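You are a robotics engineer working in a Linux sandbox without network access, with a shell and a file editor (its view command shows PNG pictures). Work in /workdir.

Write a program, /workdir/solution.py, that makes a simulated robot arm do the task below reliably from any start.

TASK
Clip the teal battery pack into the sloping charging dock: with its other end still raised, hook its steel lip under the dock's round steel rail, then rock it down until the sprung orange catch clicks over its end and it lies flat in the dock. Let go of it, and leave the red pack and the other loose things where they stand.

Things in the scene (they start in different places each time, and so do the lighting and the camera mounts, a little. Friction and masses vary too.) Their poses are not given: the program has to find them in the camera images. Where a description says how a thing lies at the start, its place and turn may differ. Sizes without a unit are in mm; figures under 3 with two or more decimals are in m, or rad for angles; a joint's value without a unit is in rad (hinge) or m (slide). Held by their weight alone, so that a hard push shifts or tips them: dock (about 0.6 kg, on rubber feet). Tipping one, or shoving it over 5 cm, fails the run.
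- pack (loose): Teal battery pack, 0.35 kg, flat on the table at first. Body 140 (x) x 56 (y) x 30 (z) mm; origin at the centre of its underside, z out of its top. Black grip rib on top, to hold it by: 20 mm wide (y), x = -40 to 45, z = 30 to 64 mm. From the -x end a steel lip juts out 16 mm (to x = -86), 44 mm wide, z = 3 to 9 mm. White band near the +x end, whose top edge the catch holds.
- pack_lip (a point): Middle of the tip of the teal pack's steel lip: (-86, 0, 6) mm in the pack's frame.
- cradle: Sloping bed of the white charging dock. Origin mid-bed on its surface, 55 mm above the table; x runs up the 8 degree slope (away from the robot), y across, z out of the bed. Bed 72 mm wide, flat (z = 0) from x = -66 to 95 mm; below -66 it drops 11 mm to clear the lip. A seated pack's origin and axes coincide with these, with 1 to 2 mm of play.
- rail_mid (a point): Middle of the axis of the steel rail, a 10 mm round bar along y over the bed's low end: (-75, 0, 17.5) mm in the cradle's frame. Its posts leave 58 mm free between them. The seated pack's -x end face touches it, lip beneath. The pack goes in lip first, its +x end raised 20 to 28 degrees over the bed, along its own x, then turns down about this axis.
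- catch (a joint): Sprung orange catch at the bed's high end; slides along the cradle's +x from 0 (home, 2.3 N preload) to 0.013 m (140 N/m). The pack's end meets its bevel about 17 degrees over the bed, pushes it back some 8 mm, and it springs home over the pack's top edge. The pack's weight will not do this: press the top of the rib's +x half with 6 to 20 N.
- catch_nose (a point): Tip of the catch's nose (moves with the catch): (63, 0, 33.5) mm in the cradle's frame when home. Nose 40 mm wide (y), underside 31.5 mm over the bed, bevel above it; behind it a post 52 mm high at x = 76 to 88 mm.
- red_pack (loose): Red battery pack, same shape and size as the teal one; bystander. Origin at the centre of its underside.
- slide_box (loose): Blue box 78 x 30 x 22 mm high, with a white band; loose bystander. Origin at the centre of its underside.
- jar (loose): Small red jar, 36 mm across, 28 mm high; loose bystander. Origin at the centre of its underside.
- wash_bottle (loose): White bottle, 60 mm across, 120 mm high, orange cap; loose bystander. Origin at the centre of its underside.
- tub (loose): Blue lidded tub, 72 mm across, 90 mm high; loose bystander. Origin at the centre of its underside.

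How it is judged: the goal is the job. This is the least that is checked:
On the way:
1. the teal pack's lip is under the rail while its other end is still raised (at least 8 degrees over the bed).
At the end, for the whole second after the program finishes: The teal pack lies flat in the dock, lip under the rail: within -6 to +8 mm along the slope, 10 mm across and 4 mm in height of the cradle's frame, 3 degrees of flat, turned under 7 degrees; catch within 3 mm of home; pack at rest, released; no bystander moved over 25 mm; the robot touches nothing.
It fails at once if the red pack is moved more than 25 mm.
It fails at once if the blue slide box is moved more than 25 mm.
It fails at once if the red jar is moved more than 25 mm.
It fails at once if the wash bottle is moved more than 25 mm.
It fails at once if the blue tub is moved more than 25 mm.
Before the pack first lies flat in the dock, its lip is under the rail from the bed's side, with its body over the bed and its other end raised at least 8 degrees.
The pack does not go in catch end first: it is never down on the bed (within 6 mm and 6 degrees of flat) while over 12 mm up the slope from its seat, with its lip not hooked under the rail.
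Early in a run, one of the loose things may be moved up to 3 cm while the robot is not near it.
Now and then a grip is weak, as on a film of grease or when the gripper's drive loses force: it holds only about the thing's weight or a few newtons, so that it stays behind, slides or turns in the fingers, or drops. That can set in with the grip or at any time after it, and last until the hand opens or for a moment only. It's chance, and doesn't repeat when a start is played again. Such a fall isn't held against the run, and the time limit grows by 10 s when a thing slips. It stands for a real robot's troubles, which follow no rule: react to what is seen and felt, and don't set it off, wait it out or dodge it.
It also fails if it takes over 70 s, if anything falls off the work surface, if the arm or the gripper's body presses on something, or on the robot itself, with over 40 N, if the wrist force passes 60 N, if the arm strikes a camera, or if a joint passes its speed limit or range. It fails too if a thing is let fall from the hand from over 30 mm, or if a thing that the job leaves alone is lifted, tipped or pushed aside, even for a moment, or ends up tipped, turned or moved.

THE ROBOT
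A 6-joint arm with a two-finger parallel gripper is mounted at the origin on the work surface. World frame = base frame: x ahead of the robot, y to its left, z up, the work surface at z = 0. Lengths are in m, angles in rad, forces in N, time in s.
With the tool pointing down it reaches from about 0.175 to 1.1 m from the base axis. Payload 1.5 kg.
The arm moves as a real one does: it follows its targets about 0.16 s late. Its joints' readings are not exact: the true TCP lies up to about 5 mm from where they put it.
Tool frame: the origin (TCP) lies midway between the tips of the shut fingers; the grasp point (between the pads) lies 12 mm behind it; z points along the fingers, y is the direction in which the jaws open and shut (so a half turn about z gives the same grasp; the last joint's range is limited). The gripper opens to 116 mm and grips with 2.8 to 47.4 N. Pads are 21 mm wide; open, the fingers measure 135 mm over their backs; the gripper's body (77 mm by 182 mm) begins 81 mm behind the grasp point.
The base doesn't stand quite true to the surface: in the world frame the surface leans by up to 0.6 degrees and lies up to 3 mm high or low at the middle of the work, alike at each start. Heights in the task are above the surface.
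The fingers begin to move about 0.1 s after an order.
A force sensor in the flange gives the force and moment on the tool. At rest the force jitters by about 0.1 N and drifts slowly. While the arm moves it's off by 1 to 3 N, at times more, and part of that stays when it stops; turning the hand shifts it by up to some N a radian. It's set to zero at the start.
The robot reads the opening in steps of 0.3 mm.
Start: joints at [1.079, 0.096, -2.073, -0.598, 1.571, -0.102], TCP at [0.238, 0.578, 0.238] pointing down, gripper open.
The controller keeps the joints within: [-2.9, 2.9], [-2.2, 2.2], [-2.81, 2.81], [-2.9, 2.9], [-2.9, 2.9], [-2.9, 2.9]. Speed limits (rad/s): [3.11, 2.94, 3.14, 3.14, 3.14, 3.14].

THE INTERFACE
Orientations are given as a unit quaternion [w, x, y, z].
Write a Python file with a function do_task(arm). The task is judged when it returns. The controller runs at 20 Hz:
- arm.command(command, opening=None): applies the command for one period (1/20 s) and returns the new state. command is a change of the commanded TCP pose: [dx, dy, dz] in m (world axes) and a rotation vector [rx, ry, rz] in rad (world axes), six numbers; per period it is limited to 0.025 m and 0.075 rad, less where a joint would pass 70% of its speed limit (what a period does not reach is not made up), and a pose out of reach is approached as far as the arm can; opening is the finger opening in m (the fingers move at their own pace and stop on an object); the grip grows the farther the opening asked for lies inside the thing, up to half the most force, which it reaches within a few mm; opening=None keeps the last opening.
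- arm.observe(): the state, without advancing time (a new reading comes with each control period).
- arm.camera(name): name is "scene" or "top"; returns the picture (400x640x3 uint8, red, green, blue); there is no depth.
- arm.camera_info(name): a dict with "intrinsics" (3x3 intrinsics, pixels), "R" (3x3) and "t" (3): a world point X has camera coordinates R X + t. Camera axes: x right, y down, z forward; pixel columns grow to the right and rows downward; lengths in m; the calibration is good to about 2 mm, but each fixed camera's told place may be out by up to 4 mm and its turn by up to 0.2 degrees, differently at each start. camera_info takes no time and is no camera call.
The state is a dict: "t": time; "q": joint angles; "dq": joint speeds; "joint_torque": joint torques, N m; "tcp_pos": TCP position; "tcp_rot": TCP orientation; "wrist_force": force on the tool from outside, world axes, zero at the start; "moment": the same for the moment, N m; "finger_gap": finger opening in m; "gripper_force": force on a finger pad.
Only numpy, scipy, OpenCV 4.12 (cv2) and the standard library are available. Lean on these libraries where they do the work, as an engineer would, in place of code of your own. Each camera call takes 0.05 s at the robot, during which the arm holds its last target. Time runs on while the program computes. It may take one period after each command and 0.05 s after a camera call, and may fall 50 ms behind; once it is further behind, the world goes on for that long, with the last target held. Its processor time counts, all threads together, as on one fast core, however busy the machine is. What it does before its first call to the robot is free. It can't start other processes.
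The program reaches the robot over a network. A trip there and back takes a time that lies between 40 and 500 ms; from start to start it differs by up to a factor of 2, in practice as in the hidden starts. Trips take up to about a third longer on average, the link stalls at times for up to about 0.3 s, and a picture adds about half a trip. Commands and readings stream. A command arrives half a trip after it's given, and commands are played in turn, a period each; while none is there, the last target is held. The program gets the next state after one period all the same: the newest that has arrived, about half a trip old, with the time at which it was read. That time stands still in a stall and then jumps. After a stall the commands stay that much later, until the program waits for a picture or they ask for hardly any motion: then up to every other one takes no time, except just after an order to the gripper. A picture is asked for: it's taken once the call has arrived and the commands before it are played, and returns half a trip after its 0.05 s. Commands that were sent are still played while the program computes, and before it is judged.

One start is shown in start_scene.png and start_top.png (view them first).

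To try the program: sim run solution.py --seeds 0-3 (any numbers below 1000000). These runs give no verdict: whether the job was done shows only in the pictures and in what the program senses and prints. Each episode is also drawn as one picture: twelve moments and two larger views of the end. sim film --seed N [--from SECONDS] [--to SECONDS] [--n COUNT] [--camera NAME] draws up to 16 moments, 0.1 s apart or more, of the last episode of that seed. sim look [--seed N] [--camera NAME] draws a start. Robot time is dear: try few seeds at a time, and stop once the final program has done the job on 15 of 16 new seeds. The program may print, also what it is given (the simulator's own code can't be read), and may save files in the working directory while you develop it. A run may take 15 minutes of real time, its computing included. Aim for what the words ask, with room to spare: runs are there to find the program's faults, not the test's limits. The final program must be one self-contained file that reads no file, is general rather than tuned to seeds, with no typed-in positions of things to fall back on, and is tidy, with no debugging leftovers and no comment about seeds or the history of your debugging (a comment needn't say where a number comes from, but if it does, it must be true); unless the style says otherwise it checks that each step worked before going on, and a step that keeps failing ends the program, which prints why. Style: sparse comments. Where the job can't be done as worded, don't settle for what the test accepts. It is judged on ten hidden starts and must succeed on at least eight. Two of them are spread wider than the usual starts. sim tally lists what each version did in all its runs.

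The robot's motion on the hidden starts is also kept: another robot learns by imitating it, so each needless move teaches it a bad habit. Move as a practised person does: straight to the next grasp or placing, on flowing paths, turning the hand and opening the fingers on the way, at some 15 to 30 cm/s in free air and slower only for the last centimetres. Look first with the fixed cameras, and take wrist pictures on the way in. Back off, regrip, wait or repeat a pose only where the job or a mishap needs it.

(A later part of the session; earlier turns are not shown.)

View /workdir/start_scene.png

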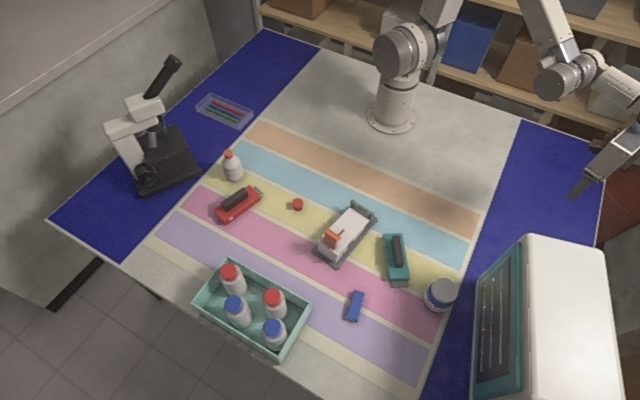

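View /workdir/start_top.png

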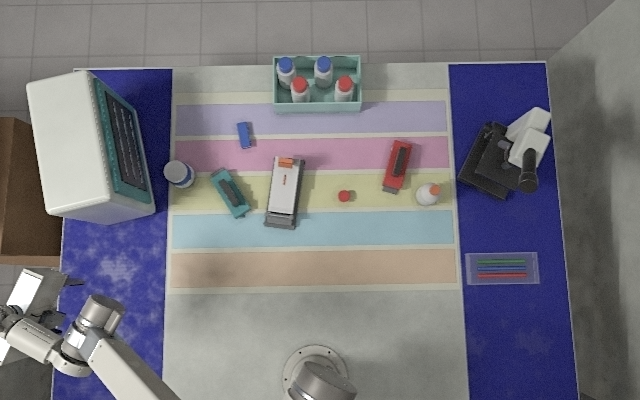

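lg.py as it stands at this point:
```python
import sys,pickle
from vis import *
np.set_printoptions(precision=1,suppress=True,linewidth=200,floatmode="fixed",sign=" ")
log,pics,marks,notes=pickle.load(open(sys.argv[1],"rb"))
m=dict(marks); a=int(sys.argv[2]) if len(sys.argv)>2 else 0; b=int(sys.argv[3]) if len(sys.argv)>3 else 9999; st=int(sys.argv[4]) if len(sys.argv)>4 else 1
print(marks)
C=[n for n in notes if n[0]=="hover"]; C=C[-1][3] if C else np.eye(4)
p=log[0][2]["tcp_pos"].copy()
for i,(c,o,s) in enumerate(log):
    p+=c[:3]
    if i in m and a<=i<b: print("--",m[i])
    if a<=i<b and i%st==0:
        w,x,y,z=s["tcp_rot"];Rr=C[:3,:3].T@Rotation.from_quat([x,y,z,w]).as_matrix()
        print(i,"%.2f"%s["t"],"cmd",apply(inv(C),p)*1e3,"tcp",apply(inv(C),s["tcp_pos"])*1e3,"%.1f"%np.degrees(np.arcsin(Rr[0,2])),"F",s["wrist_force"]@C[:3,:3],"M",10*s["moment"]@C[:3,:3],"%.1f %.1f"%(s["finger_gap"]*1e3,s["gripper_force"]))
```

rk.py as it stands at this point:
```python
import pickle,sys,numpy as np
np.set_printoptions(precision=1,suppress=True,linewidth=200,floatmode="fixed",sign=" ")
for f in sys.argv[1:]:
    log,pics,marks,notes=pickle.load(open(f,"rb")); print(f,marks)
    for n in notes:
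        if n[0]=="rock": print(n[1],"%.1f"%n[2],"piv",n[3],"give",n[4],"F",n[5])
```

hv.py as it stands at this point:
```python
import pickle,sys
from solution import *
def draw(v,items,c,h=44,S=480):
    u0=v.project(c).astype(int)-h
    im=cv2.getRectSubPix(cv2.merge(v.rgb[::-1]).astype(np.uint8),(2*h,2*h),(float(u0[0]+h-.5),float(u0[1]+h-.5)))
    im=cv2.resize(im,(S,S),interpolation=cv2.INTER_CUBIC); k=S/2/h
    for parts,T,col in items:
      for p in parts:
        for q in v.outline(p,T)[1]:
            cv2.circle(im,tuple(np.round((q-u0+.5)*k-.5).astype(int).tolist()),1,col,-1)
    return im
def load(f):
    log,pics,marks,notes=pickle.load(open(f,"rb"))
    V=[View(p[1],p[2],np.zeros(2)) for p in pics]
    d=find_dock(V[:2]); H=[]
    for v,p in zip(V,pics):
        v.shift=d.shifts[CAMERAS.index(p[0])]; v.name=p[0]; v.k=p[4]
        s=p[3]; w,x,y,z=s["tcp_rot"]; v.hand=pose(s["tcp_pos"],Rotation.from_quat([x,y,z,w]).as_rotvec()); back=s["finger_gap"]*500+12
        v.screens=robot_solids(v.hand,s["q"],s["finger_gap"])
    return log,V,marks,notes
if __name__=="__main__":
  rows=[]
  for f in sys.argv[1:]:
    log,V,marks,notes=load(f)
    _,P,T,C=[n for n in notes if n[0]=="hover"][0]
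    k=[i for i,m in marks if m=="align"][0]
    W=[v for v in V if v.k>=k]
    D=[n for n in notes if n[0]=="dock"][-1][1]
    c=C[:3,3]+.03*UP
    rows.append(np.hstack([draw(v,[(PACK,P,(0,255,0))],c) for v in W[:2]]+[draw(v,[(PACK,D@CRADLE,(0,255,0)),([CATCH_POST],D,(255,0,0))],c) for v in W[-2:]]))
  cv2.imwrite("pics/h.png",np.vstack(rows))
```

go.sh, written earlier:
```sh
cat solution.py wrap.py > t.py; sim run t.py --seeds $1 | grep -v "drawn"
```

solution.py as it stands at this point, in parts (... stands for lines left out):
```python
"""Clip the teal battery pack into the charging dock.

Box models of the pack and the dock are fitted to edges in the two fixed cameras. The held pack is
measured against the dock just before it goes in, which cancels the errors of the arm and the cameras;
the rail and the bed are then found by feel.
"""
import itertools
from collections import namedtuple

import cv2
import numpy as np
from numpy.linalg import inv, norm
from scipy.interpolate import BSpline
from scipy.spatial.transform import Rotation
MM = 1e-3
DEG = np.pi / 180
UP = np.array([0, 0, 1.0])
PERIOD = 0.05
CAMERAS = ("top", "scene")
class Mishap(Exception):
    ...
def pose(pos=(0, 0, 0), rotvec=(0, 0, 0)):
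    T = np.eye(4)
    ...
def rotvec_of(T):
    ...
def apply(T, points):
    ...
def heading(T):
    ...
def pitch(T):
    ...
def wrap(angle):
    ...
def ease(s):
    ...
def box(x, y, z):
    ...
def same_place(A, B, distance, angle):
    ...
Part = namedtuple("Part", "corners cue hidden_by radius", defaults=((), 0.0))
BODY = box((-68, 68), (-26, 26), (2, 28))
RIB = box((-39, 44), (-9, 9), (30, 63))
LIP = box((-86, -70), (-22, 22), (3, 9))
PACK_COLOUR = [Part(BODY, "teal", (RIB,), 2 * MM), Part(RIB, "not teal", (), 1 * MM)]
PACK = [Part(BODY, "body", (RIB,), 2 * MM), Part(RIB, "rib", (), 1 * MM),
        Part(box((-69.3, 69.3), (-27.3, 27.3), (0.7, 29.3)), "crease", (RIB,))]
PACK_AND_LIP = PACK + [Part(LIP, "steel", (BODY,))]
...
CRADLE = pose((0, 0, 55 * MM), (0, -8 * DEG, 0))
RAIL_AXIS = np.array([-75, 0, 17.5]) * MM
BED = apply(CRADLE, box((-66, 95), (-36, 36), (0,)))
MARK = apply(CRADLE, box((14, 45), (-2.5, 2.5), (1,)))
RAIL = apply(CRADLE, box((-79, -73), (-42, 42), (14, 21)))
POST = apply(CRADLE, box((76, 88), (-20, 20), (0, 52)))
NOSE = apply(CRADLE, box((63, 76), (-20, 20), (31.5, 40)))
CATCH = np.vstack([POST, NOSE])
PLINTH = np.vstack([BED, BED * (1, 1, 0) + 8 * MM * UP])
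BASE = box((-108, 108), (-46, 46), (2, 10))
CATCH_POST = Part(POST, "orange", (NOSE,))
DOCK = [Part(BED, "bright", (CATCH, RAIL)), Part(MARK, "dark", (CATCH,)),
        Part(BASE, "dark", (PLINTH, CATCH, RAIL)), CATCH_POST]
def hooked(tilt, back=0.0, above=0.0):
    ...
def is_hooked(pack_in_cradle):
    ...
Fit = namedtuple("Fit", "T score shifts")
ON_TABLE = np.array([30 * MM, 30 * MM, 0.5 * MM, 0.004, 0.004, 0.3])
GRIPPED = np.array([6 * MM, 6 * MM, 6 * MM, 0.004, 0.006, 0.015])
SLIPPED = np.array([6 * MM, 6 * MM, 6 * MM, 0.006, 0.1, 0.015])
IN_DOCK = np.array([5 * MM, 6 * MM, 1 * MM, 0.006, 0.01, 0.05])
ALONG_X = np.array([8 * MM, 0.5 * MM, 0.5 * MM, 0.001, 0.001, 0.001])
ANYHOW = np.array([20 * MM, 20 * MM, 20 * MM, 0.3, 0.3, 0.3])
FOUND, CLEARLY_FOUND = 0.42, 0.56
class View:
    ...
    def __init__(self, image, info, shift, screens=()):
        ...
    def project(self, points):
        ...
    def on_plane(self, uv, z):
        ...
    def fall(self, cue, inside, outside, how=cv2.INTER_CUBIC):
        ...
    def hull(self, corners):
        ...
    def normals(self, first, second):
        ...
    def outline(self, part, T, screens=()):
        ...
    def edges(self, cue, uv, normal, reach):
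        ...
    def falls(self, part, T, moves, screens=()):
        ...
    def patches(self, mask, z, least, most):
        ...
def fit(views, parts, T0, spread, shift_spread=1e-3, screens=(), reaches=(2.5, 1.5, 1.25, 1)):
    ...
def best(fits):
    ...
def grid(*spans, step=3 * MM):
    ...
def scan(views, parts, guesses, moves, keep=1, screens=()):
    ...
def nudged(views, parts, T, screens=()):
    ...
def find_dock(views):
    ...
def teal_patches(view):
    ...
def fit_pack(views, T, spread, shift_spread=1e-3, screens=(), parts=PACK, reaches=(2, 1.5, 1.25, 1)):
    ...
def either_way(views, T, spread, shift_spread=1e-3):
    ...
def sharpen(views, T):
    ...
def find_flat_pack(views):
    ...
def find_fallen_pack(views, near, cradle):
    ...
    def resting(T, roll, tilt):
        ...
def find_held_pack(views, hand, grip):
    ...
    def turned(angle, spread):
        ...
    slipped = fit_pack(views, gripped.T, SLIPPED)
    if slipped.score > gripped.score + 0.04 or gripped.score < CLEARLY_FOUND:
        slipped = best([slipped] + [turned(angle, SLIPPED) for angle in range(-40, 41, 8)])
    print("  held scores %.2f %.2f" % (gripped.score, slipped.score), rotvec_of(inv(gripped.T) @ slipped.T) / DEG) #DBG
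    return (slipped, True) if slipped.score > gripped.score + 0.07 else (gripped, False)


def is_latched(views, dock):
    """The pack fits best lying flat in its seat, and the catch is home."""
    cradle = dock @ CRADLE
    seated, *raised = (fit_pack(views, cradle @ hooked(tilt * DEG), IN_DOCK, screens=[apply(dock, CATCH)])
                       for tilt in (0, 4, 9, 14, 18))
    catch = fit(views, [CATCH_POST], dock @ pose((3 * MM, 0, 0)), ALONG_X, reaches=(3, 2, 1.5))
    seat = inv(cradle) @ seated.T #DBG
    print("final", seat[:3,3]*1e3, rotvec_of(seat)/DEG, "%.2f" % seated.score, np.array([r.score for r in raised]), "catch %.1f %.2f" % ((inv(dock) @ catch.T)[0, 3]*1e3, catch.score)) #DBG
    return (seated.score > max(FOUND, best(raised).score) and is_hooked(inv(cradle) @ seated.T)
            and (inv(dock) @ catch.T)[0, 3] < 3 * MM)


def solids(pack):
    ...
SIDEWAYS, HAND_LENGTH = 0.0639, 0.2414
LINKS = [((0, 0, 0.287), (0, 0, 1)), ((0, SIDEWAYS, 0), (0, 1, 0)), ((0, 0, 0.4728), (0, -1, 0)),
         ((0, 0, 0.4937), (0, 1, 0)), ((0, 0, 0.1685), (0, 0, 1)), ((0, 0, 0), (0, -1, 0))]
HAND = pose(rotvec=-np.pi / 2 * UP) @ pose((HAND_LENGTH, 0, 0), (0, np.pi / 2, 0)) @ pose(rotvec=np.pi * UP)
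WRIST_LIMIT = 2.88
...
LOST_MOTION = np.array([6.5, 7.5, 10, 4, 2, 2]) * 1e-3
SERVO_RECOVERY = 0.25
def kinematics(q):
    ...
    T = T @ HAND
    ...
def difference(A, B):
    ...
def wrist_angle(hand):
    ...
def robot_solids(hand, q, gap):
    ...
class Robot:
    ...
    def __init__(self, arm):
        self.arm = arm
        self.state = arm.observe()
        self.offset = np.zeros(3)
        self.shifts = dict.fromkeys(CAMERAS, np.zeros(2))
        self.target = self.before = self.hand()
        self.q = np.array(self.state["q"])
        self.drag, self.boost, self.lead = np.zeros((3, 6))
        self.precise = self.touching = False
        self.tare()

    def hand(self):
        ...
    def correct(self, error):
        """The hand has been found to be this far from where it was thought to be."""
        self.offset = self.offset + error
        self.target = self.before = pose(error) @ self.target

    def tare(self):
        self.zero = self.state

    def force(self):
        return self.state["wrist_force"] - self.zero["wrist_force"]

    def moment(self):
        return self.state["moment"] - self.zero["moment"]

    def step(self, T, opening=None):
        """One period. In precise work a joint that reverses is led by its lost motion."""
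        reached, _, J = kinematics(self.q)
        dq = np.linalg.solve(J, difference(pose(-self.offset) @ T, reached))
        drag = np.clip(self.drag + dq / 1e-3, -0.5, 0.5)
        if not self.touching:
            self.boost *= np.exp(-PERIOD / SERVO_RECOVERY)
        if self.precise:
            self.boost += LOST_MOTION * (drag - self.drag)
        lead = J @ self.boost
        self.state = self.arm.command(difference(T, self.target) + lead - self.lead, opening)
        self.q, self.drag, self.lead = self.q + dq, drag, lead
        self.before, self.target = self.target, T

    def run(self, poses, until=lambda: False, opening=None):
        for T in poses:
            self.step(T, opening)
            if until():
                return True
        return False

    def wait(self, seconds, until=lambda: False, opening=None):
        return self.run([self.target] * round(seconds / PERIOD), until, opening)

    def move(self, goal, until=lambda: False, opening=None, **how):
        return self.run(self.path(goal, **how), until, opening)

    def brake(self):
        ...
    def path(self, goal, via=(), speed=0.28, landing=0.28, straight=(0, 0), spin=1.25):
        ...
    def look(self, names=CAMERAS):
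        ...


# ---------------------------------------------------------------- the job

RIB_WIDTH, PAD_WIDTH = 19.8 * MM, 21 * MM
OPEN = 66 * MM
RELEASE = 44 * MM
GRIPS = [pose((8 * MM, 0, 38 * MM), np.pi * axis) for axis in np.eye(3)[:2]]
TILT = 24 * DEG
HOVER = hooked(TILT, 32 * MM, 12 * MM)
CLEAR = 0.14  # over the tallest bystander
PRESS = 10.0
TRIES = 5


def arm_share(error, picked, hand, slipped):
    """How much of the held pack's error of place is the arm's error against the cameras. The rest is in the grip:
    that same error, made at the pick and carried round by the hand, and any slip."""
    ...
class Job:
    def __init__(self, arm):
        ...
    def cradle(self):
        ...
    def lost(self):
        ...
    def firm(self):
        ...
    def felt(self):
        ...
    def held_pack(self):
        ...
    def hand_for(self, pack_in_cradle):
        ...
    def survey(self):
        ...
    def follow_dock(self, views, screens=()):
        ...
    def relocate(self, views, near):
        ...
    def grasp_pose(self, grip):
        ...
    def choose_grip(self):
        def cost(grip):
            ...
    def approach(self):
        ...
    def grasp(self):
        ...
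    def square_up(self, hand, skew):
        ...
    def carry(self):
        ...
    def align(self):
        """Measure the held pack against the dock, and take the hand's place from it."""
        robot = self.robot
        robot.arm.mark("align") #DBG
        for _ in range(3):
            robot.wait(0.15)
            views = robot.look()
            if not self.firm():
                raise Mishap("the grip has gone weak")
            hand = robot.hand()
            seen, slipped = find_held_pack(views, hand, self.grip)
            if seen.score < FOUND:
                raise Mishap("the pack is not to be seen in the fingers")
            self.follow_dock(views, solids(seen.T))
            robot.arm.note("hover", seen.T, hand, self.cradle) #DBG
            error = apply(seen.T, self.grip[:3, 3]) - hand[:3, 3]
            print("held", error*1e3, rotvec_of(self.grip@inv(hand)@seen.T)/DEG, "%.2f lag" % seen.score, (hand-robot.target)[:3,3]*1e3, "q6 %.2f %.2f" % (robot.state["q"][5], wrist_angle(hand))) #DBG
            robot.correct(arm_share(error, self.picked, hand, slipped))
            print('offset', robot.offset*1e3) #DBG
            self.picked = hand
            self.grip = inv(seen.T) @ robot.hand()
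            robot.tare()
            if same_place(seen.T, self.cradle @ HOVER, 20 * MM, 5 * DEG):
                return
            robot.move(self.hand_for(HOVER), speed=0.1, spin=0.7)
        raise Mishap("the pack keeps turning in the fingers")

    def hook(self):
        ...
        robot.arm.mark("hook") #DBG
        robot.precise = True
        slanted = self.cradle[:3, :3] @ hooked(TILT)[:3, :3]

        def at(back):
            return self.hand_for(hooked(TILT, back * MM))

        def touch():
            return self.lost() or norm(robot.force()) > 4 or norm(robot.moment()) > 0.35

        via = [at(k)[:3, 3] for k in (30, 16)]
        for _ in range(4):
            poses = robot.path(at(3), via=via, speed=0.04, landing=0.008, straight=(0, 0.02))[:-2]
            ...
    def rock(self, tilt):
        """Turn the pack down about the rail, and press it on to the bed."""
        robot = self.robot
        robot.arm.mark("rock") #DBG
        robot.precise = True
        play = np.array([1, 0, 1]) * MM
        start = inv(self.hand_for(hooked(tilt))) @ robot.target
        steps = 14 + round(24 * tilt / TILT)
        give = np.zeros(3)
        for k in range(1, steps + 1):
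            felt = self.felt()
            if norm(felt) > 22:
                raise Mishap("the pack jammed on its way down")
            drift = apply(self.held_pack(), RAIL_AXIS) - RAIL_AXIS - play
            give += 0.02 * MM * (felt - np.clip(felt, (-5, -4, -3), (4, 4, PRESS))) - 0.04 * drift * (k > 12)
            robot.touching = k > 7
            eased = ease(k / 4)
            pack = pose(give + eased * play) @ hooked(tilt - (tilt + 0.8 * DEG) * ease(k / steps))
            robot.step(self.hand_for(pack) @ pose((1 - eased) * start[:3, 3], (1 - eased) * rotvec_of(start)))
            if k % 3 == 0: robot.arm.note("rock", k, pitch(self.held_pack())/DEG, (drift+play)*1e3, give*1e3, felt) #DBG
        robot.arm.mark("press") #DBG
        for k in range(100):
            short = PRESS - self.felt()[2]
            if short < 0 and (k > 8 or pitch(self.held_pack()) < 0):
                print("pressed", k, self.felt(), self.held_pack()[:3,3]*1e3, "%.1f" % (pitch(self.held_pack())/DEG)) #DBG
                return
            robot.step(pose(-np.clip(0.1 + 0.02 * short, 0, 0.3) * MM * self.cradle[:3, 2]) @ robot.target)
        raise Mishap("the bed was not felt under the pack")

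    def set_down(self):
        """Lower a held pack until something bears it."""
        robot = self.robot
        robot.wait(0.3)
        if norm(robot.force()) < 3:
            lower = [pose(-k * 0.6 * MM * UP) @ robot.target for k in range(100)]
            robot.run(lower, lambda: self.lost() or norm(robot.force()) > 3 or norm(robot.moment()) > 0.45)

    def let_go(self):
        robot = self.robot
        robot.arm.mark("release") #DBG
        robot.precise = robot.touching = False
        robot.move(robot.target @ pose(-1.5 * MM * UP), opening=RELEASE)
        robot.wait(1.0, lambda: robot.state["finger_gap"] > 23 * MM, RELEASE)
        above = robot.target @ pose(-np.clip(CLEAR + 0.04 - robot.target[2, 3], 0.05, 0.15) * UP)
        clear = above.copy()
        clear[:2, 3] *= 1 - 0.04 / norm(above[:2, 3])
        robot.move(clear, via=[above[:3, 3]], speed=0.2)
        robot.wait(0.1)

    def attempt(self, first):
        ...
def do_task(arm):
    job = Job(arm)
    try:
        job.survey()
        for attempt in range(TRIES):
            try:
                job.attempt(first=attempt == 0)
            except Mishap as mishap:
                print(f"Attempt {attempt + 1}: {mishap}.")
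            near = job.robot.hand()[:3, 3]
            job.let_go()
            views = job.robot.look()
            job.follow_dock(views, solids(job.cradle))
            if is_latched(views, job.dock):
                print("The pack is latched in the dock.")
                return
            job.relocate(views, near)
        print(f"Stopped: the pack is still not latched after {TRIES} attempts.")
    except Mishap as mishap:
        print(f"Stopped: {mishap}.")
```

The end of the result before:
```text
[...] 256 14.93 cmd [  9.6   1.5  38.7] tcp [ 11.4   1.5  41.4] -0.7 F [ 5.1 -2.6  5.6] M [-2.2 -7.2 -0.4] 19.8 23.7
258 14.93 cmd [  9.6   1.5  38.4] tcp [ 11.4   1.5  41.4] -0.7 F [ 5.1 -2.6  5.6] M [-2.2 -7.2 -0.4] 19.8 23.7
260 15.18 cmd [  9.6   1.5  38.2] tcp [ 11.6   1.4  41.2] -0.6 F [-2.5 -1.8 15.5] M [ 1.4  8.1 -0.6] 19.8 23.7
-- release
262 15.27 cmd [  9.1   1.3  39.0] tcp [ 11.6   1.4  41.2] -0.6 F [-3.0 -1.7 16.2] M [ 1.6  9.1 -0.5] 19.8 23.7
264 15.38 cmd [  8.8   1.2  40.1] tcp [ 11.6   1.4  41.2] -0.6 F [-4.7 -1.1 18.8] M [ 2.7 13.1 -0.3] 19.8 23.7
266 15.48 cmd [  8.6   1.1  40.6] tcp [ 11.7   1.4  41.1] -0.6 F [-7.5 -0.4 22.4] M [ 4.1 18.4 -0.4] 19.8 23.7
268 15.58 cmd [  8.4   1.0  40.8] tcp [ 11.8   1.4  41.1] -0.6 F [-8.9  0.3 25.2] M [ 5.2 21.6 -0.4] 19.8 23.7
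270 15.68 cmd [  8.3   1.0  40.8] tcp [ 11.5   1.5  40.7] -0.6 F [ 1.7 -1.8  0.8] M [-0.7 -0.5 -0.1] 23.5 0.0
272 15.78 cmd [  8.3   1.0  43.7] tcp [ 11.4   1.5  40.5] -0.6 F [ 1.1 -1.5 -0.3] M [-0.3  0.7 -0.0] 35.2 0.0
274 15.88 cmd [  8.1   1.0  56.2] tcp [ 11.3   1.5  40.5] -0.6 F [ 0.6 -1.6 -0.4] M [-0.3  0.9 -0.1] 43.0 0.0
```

```bash
cd /workdir; cat > ed.py <<'E'
s=open("solution.py").read()
def rep(a,b):
    global s
    assert s.count(a)==1,(s.count(a),a)
    s=s.replace(a,b)
def between(a,b,new):
    global s
    i=s.index(a); j=s.index(b,i); s=s[:i]+new+s[j:]
def save(): open("solution.py","w").write(s)
E
python3 - <<'E'
from ed import *
rep("from collections import namedtuple","from collections import deque, namedtuple")
rep('''        self.precise = self.touching = False
        self.tare()''','''        self.precise = self.touching = False
        self.recent = deque([self.state] * 9, 9)
        self.tare()''')
rep('''    def force(self):''','''    def bumped(self):
        """Whether the load has changed in the last 0.4 s; it is tared to what it was before.
        The moment is the steadier signal."""
        self.zero = self.recent[0]
        return norm(self.state["moment"] - self.zero["moment"]) > 0.3 or norm(self.force()) > 4

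    def stalled(self):
        return self.recent[-1]["t"] == self.recent[-2]["t"]

    def force(self):''')
between("    def moment(self)","    def step(","")
rep("        self.q, self.drag, self.lead =","        self.recent.append(self.state)\n        self.q, self.drag, self.lead =")
rep('''    def wait(self,''','''    def creep(self, poses, until):
        """Run, but never push on while no readings arrive."""
        for T in poses:
            self.step(T)
            while self.stalled():
                self.step(T)
            if until():
                return True
        return False

    def wait(self,''')
rep("pose((8 * MM, 0, 38 * MM)","pose((16 * MM, 0, 38 * MM)")
rep("PRESS = 10.0","PRESS = 12.0")
rep("self.cradle @ HOVER, 20 * MM, 5 * DEG","self.cradle @ HOVER, 25 * MM, 5 * DEG")
between("        def touch():","    def rock(",'''        def slant():
            along, _, up = robot.force() @ slanted
            return np.arctan2(up, along)

        back = np.clip((apply(self.held_pack(), RAIL_AXIS) - RAIL_AXIS)[0] / MM, 20, 45)
        via = [at(back)[:3, 3], at(back - 14)[:3, 3]]
        for _ in range(4):
            poses = robot.path(at(3), via=via, speed=0.045, landing=0.008, straight=(0, 0.02))[:-2]
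            if not robot.creep(poses + [at(k) for k in np.arange(2.7, -9, -0.3)], lambda: robot.bumped() or self.lost()):
                raise Mishap("the rail was not felt")
            if self.lost():
                raise Mishap("the pack slipped out of the fingers")
            gap, _, above = RAIL_AXIS - apply(inv(self.held_pack()), RAIL_AXIS)
            print("touch %.1f %.1f" % (gap*1e3, above*1e3), robot.force() @ slanted, "%.0f" % (slant()/DEG)) #DBG
            if gap < 7 * MM and slant() > 18 * DEG:
                robot.wait(0.3)
                print("  again", robot.force() @ slanted, "%.0f" % (slant()/DEG)) #DBG
            on_bed = slant() > 30 * DEG
            if gap < 7 * MM and not on_bed:
                robot.correct(-gap * slanted[:, 0])
                return
            # Too low if the bed pushes up; otherwise too high, with the lip's tip against the rail.
            height = -max(3.5 * MM, 0.4 * gap) if on_bed else 5 * MM
            robot.correct((height - above) * slanted[:, 2] + max(4 * MM - gap, 0) * slanted[:, 0])
            robot.move(at(max(gap / MM, 4) + 2), speed=0.05)
            robot.wait(0.7, lambda: norm(robot.force()) < 1.5)
            robot.wait(0.1)
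            robot.recent.extend([robot.state] * 7)
            via = []
        raise Mishap("the lip does not go under the rail")

''')
rep("play = np.array([1, 0, 1]) * MM","play = np.array([0.5, 0, -0.5]) * MM")
rep('''            if norm(felt) > 22:
''','''            if norm(felt) > (14 if pitch(self.held_pack()) > 15 * DEG else 25):
''')
rep("(tilt + 0.8 * DEG)","(tilt + 1.2 * DEG)")
between("        for k in range(100):\n            short","    def set_down",'''        for k in range(110):
            short = PRESS - self.felt()[2]
            if short < 0 and (k > 8 or pitch(self.held_pack()) < 0):
                print("pressed", k, self.felt(), self.held_pack()[:3,3]*1e3, "%.1f" % (pitch(self.held_pack())/DEG)) #DBG
                return
            down = 0 if short < 0 or robot.stalled() else min(0.06 + 0.02 * short, 0.3) * MM
            robot.step(pose(-down * self.cradle[:3, 2]) @ robot.target)
        raise Mishap("the bed was not felt under the pack")

''')
between("        robot.wait(0.3)\n        if norm(robot.force()) < 3:","    def let_go",'''        if not robot.wait(0.3, lambda: norm(robot.force()) > 3):
            lower = [pose(-k * 0.5 * MM * UP) @ robot.target for k in range(100)]
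            robot.creep(lower, lambda: robot.bumped() or self.lost())

''')
rep('''def is_latched(views, dock):
    """The pack fits best lying flat in its seat, and the catch is home."""''','''def is_latched(views, dock, pressed):
    """The pack lies flat in its seat rather than propped on the bevel, and the catch is home.
    A close call goes to a pack that was felt to reach the bed."""''')
rep("(0, 4, 9, 14, 18))","(0, 13, 18))")
rep("seated.score > max(FOUND, best(raised).score) and","seated.score > max(0.35, best(raised).score - 0.04 * pressed) and")
rep('''                job.attempt(first=attempt == 0)
            except Mishap as mishap:
''','''                job.attempt(first=attempt == 0)
                pressed = True
            except Mishap as mishap:
                pressed = False
''')
rep("is_latched(views, job.dock)","is_latched(views, job.dock, pressed)")
save()
E
bash go.sh 0-0; bash go.sh 4-8
```

```text
seed 0: ran (25.85 s, 1.13 s of it while the program computed)
  peaks (forces smoothed over 0.04 s; joint_speed as a share of its limit): {'wrist_N': 19.64, 'joint_speed': 0.42}
  printed:
    pack [ 0.81  1.18 -0.01] -0.2 0.55
    dock [-0.03 -0.42  0.01] 0.3 0.59
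    skew -3.6 q6 -2.88
    wedged -3.306784989040745 0.021012
    Attempt 1: the pack slipped out of the fingers.
    dock [ 0.36  0.15 -0.01] 0.0 0.71
    final [ 3.84 -5.23 -0.03] [0.01 0.01 0.31] 0.00 [0. 0.] catch -0.7 0.16
    relocate 0.5300145983659806
    found [568.51 113.95   0.23] [ -0.02   0.03 170.66] 0.6078967521048179 [-32.41 300.92 -50.45] [ -12.28    0.58 -174.88]
    skew -0.2 q6 -2.88
      held scores 0.70 0.70 [ 0.04  0.06 -0.11]
    dock [-0.16  0.73 -0.  ] -0.2 0.58
    held [1.68 3.14 2.52] [ 0.02 -0.01 -0.06] 0.70 lag [0.45 0.82 1.58] q6 -0.23 -0.23
    offset [1.11 3.28 1.41]
    touch 2.3 0.5 [1.98 0.14 0.13] 4
    pressed 6 [-4.58  0.04 13.82] [ 4.38  0.29 -0.12] -0.5
    dock [ 2.19  0.7  -0.02] -0.1 0.57
    final [ 4.71 -1.84 -0.11] [-0.   -0.01  0.28] 0.58 [0.15 0.1 ] catch -0.9 0.27
    The pack is latched in the dock.
    logs/14678_17172.pkl
1 run
seed 4: ran (19.37 s, 1.71 s of it while the program computed)
  peaks (forces smoothed over 0.04 s; joint_speed as a share of its limit): {'wrist_N': 21.25, 'joint_speed': 0.38}
  printed:
    pack [ 1.09 -1.23 -0.  ] 0.1 0.52
    dock [ 0.   -0.13  0.05] 0.1 0.69
    skew 0.0 q6 -0.99
      held scores 0.65 0.66 [-0.    0.47 -0.52]
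    dock [ 0.22  0.72 -0.05] -0.5 0.56
    held [ 1.72  2.88 -0.7 ] [ 0.  -0.  -0.7] 0.65 lag [0.26 0.38 1.38] q6 0.61 0.61
    offset [3.48 2.5  1.38]
    touch 0.4 0.5 [1.14 0.06 0.38] 18
      again [ 5.11 -0.96  0.7 ] 8
    pressed 3 [-4.81 -2.24 20.99] [ 4.29  1.12 -0.03] -0.1
    dock [4.7  0.43 0.03] 0.1 0.55
    final [-0.28  2.25 -0.01] [ 0.    0.03 -0.21] 0.29 [0.15 0.14] catch -0.1 0.33
    relocate 0.299980894793354
    Stopped: the teal pack is not to be seen.
    logs/14693_18114.pkl
seed 5: ran (18.66 s, 0.72 s of it while the program computed)
  peaks (forces smoothed over 0.04 s; joint_speed as a share of its limit): {'wrist_N': 22.32, 'joint_speed': 0.36}
  printed:
    pack [17.69 12.62 -0.  ] -0.7 0.66
    pack [0.19 0.12 0.02] 0.2 0.67
    dock [-0.22  0.07  0.01] 0.4 0.63
    skew 0.0 q6 1.64
      held scores 0.73 0.73 [ 0.05  0.61 -0.07]
    dock [0.12 0.27 0.03] 0.9 0.55
    held [4.55 3.2  5.13] [0.02 0.06 0.41] 0.73 lag [0.09 0.46 1.03] q6 -0.44 -0.44
    offset [0.13 3.68 2.89]
    touch -1.1 0.5 [1.51 0.39 0.57] 21
      again [5.43 0.3  1.47] 15
    pressed 4 [-5.72  0.84 22.45] [ 4.52 -0.69  1.01] -0.1
    dock [2.27 0.18 0.02] 0.4 0.51
    final [ 4.38 -2.42 -0.13] [ 0.02 -0.02 -0.44] 0.75 [0.25 0.09] catch -0.2 0.31
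    The pack is latched in the dock.
    logs/14691_18117.pkl
seed 6: ran (2.08 s, 0.27 s of it while the program computed)
  peaks (forces smoothed over 0.04 s; joint_speed as a share of its limit): {'wrist_N': 0.02, 'joint_speed': 0.0}
  printed:
    Stopped: the teal pack is not to be seen.
    logs/14682_18119.pkl
seed 7: ran (20.56 s, 0.63 s of it while the program computed)
  peaks (forces smoothed over 0.04 s; joint_speed as a share of its limit): {'wrist_N': 24.83, 'joint_speed': 0.43}
  printed:
    pack [-0.64  0.22 -0.  ] -0.6 0.46
    dock [21.77 10.91  0.01] -0.5 0.58
    skew 0.0 q6 2.78
      held scores 0.67 0.68 [ 0.01  1.04 -0.47]
    dock [-0.05  1.35 -0.01] 0.2 0.56
    held [-1.04  0.48 -2.15] [ 0.02  0.06 -0.31] 0.67 lag [0.19 0.41 0.81] q6 -0.20 -0.20
    offset [-0.51  0.4  -1.23]
    touch -0.7 0.6 [ 1.34 -0.44  0.73] 29
      again [ 4.42 -0.24  1.23] 16
    pressed 9 [-4.67 -0.76 15.12] [ 4.57  0.55 -1.25] -0.7
    dock [ 0.71  1.58 -0.  ] 0.3 0.57
    final [ 4.71 -0.45 -0.16] [-0.01 -0.03 -0.31] 0.61 [0.13 0.09] catch -1.2 0.14
    The pack is latched in the dock.
    logs/14692_18118.pkl
seed 8: ran (21.35 s, 0.72 s of it while the program computed)
  peaks (forces smoothed over 0.04 s; joint_speed as a share of its limit): {'wrist_N': 31.18, 'joint_speed': 0.32}
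  printed:
    pack [ -7.15 -16.37  -0.01] -0.1 0.70
    pack [-0.42  0.07 -0.02] 0.0 0.71
    dock [ 0.13 -0.08  0.02] -0.2 0.67
    skew 0.0 q6 0.42
      held scores 0.67 0.68 [-0.02  1.76  0.07]
    dock [-0.07 -1.07 -0.02] 0.3 0.60
    held [ 2.88  2.18 -3.16] [-0.    0.01  0.02] 0.67 lag [0.31 0.06 0.97] q6 -2.69 -2.69
    offset [ 2.79  2.16 -2.  ]
    touch -2.5 0.7 [ 0.98  0.19 -0.28] -16
    pressed 5 [-10.54  -3.34  31.4 ] [ 3.53  0.38 -0.8 ] -0.5
    dock [ 4.65 -0.36 -0.02] 0.0 0.52
    final [0.39 1.71 0.11] [ 0.04  0.01 -0.5 ] 0.56 [0.41 0.31] catch -0.2 0.24
    The pack is latched in the dock.
    logs/14696_18242.pkl
5 run
```

```bash
cd /workdir; python3 lg.py logs/14678_17172.pkl 84 122 2 | cut -c1-12,60-; python3 rk.py logs/14691_18117.pkl logs/14696_18242.pkl; python3 - <<'E'
import hv
from solution import *
ims=[]
log,V,marks,notes=hv.load("logs/14682_18119.pkl")
print([T[:2,3].round(2) for T in teal_patches(V[0])],find_flat_pack(V).score)
def t(v,c):
    u,w=v.project(c).astype(int); a=cv2.merge(v.rgb[::-1]).astype(np.uint8)[w-40:w+40,u-40:u+40]; b=cv2.cvtColor((v.cues["teal"][0][w-40:w+40,u-40:u+40,0]*8).astype(np.uint8),8)
    return cv2.resize(np.vstack([a,b]),None,fx=6,fy=6,interpolation=0)
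ims=[t(v,np.array([.658,.165,.03])) for v in V]
log,V,marks,notes=hv.load("logs/14693_18114.pkl")
ims+=[t(v,np.array([.6,.3,.07])) for v in V[-4:-2]]
cv2.imwrite("pics/h.png",np.hstack(ims))
E
```

View /workdir/pics/h.png

```text
[(0, 'approay'), (129, 'release'), (176, 'grasp'), (210, 'close'), (220, 'carry'), (296, 'align'), (299, 'hook'), (340, 'rock'), (378, 'press'), (384, 'release')]
84 5.28 cmd 9 F [-4.2 -5.1  1.8] M [ 0.2  1.5 -0.2] 24.7 0.5
86 5.36 cmd 9 F [-3.5 -6.9  4.9] M [-4.1  1.1  0.0] 21.0 21.9
88 5.47 cmd 8 F [-4.5 -7.6  9.2] M [-5.5  4.7  0.2] 21.0 21.9
90 5.56 cmd 8 F [-4.3 -7.7  9.1] M [-5.5  4.5  0.2] 21.0 22.0
92 5.67 cmd 8 F [-3.4 -7.4  8.3] M [-4.5  3.1  1.3] 21.0 22.3
94 5.78 cmd 8 F [-3.4 -5.1  7.4] M [-0.0  1.8  0.7] 21.0 22.3
96 5.86 cmd 8 F [-3.2 -4.5  7.1] M [ 0.0  1.6  0.7] 21.0 22.3
98 5.96 cmd 8 F [-3.3 -5.1  6.8] M [-0.2  1.6  0.8] 21.0 22.3
100 6.08 cmd.9 F [-4.2 -5.1  0.6] M [-1.8  1.6 -0.1] 26.9 0.0
102 6.16 cmd.0 F [-4.4 -5.1  0.2] M [-1.9  1.7  0.0] 27.8 0.0
104 6.27 cmd.0 F [-4.1 -5.7  0.1] M [-2.0  1.6 -0.0] 28.1 0.0
106 6.38 cmd.0 F [-3.6 -5.1  0.2] M [-1.9  1.5  0.1] 28.1 0.0
108 6.47 cmd.0 F [-4.6 -5.7  1.0] M [-2.1  1.7  0.0] 28.1 0.0
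110 6.58 cmd.0 F [-4.4 -5.7  0.6] M [-2.1  1.6  0.0] 25.0 0.0
112 6.67 cmd.0 F [-4.0 -6.1  0.8] M [-2.9  0.8 -0.4] 20.1 23.2
114 6.78 cmd.0 F [-4.0 -6.2  0.4] M [-2.8  0.8 -0.3] 20.1 23.2
-- carry
116 6.88 cmd.0 F [-4.9 -5.8  0.9] M [-1.4  2.8 -0.1] 20.1 9.3
118 6.97 cmd.1 F [-4.0 -5.3  1.2] M [-1.2  0.8 -0.1] 20.1 8.7
120 7.08 cmd.2 F [-3.8 -4.3  1.6] M [ 1.4  1.0 -0.4] 20.1 8.7
logs/14691_18117.pkl [(0, 'approach'), (59, 'grasp'), (80, 'close'), (90, 'carry'), (153, 'align'), (156, 'hook'), (215, 'rock'), (253, 'press'), (257, 'release')]
3 24.3 piv [-1.1  0.2  0.3] give [ 0.0  0.0  0.0] F [ 5.0 -0.5  3.6]
6 24.3 piv [-1.4  0.2  0.1] give [ 0.1  0.0  0.0] F [ 4.4 -0.7  3.3]
9 23.4 piv [-1.8 -0.4 -0.6] give [ 0.1  0.0  0.0] F [ 3.4 -0.0  3.6]
12 22.2 piv [-1.2 -0.2 -1.3] give [ 0.1  0.0  0.0] F [-0.5 -0.3  0.1]
15 20.7 piv [ 0.3  0.3 -0.2] give [ 0.2 -0.0  0.0] F [-0.5 -0.9  0.3]
18 18.4 piv [ 0.7  0.3  0.2] give [ 0.2 -0.1 -0.0] F [-2.7 -0.0  4.1]
21 15.8 piv [ 0.6  0.3  0.3] give [ 0.2 -0.1 -0.1] F [-4.0  0.8  3.8]
24 13.1 piv [ 1.5  0.2  0.9] give [ 0.1 -0.1 -0.3] F [-5.0  1.1 12.3]
27 9.9 piv [ 1.1  0.1  0.6] give [ 0.0 -0.1 -0.4] F [-1.3 -0.8  2.8]
30 7.5 piv [ 1.2  0.0  0.5] give [-0.1 -0.1 -0.6] F [-1.1  0.4  5.2]
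33 4.6 piv [ 1.3 -0.1  0.5] give [-0.2 -0.1 -0.7] F [-1.6 -0.4  6.9]
36 2.2 piv [ 1.4 -0.1  0.8] give [-0.3 -0.1 -0.8] F [-1.1 -0.5  6.7]
logs/14696_18242.pkl [(0, 'approach'), (69, 'grasp'), (90, 'close'), (101, 'carry'), (196, 'align'), (199, 'hook'), (255, 'rock'), (293, 'press'), (298, 'release')]
3 24.0 piv [-0.6  0.5  0.6] give [ 0.0  0.0  0.0] F [ 2.4 -0.6  0.7]
6 24.0 piv [-0.9  0.5  0.4] give [ 0.0  0.0  0.0] F [ 3.8 -0.9  2.2]
9 23.9 piv [-1.6  0.3  0.1] give [ 0.0  0.0  0.0] F [ 1.4 -2.0 -0.2]
12 22.6 piv [-1.5  0.7 -0.6] give [ 0.0  0.0  0.0] F [ 0.6 -2.2  1.0]
15 21.5 piv [ 0.2  1.0  0.1] give [ 0.1 -0.1 -0.0] F [-1.4 -0.5 -0.8]
18 19.4 piv [ 1.4  1.3  0.9] give [ 0.0 -0.3 -0.2] F [-0.8  0.3 -1.0]
21 16.7 piv [ 1.3  1.3  0.9] give [-0.1 -0.4 -0.3] F [-2.9  0.3  1.9]
24 14.1 piv [ 1.2  1.2  1.0] give [-0.1 -0.5 -0.5] F [-3.5  0.4  2.5]
27 12.0 piv [ 1.7  0.9  1.2] give [-0.2 -0.7 -0.7] F [-3.5 -0.4  6.2]
30 8.3 piv [ 1.6  1.0  1.0] give [-0.4 -0.8 -0.9] F [-0.9  0.5  2.0]
33 5.3 piv [ 1.9  1.0  1.1] give [-0.6 -0.9 -1.1] F [-2.4  0.8  5.2]
36 3.0 piv [ 2.3  1.0  1.1] give [-0.8 -1.1 -1.3] F [-0.9  0.2  5.5]
[array([0.71, 0.58]), array([0.66, 0.16]), array([ 0.32, -0.55])] 0.35177406202856015
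```

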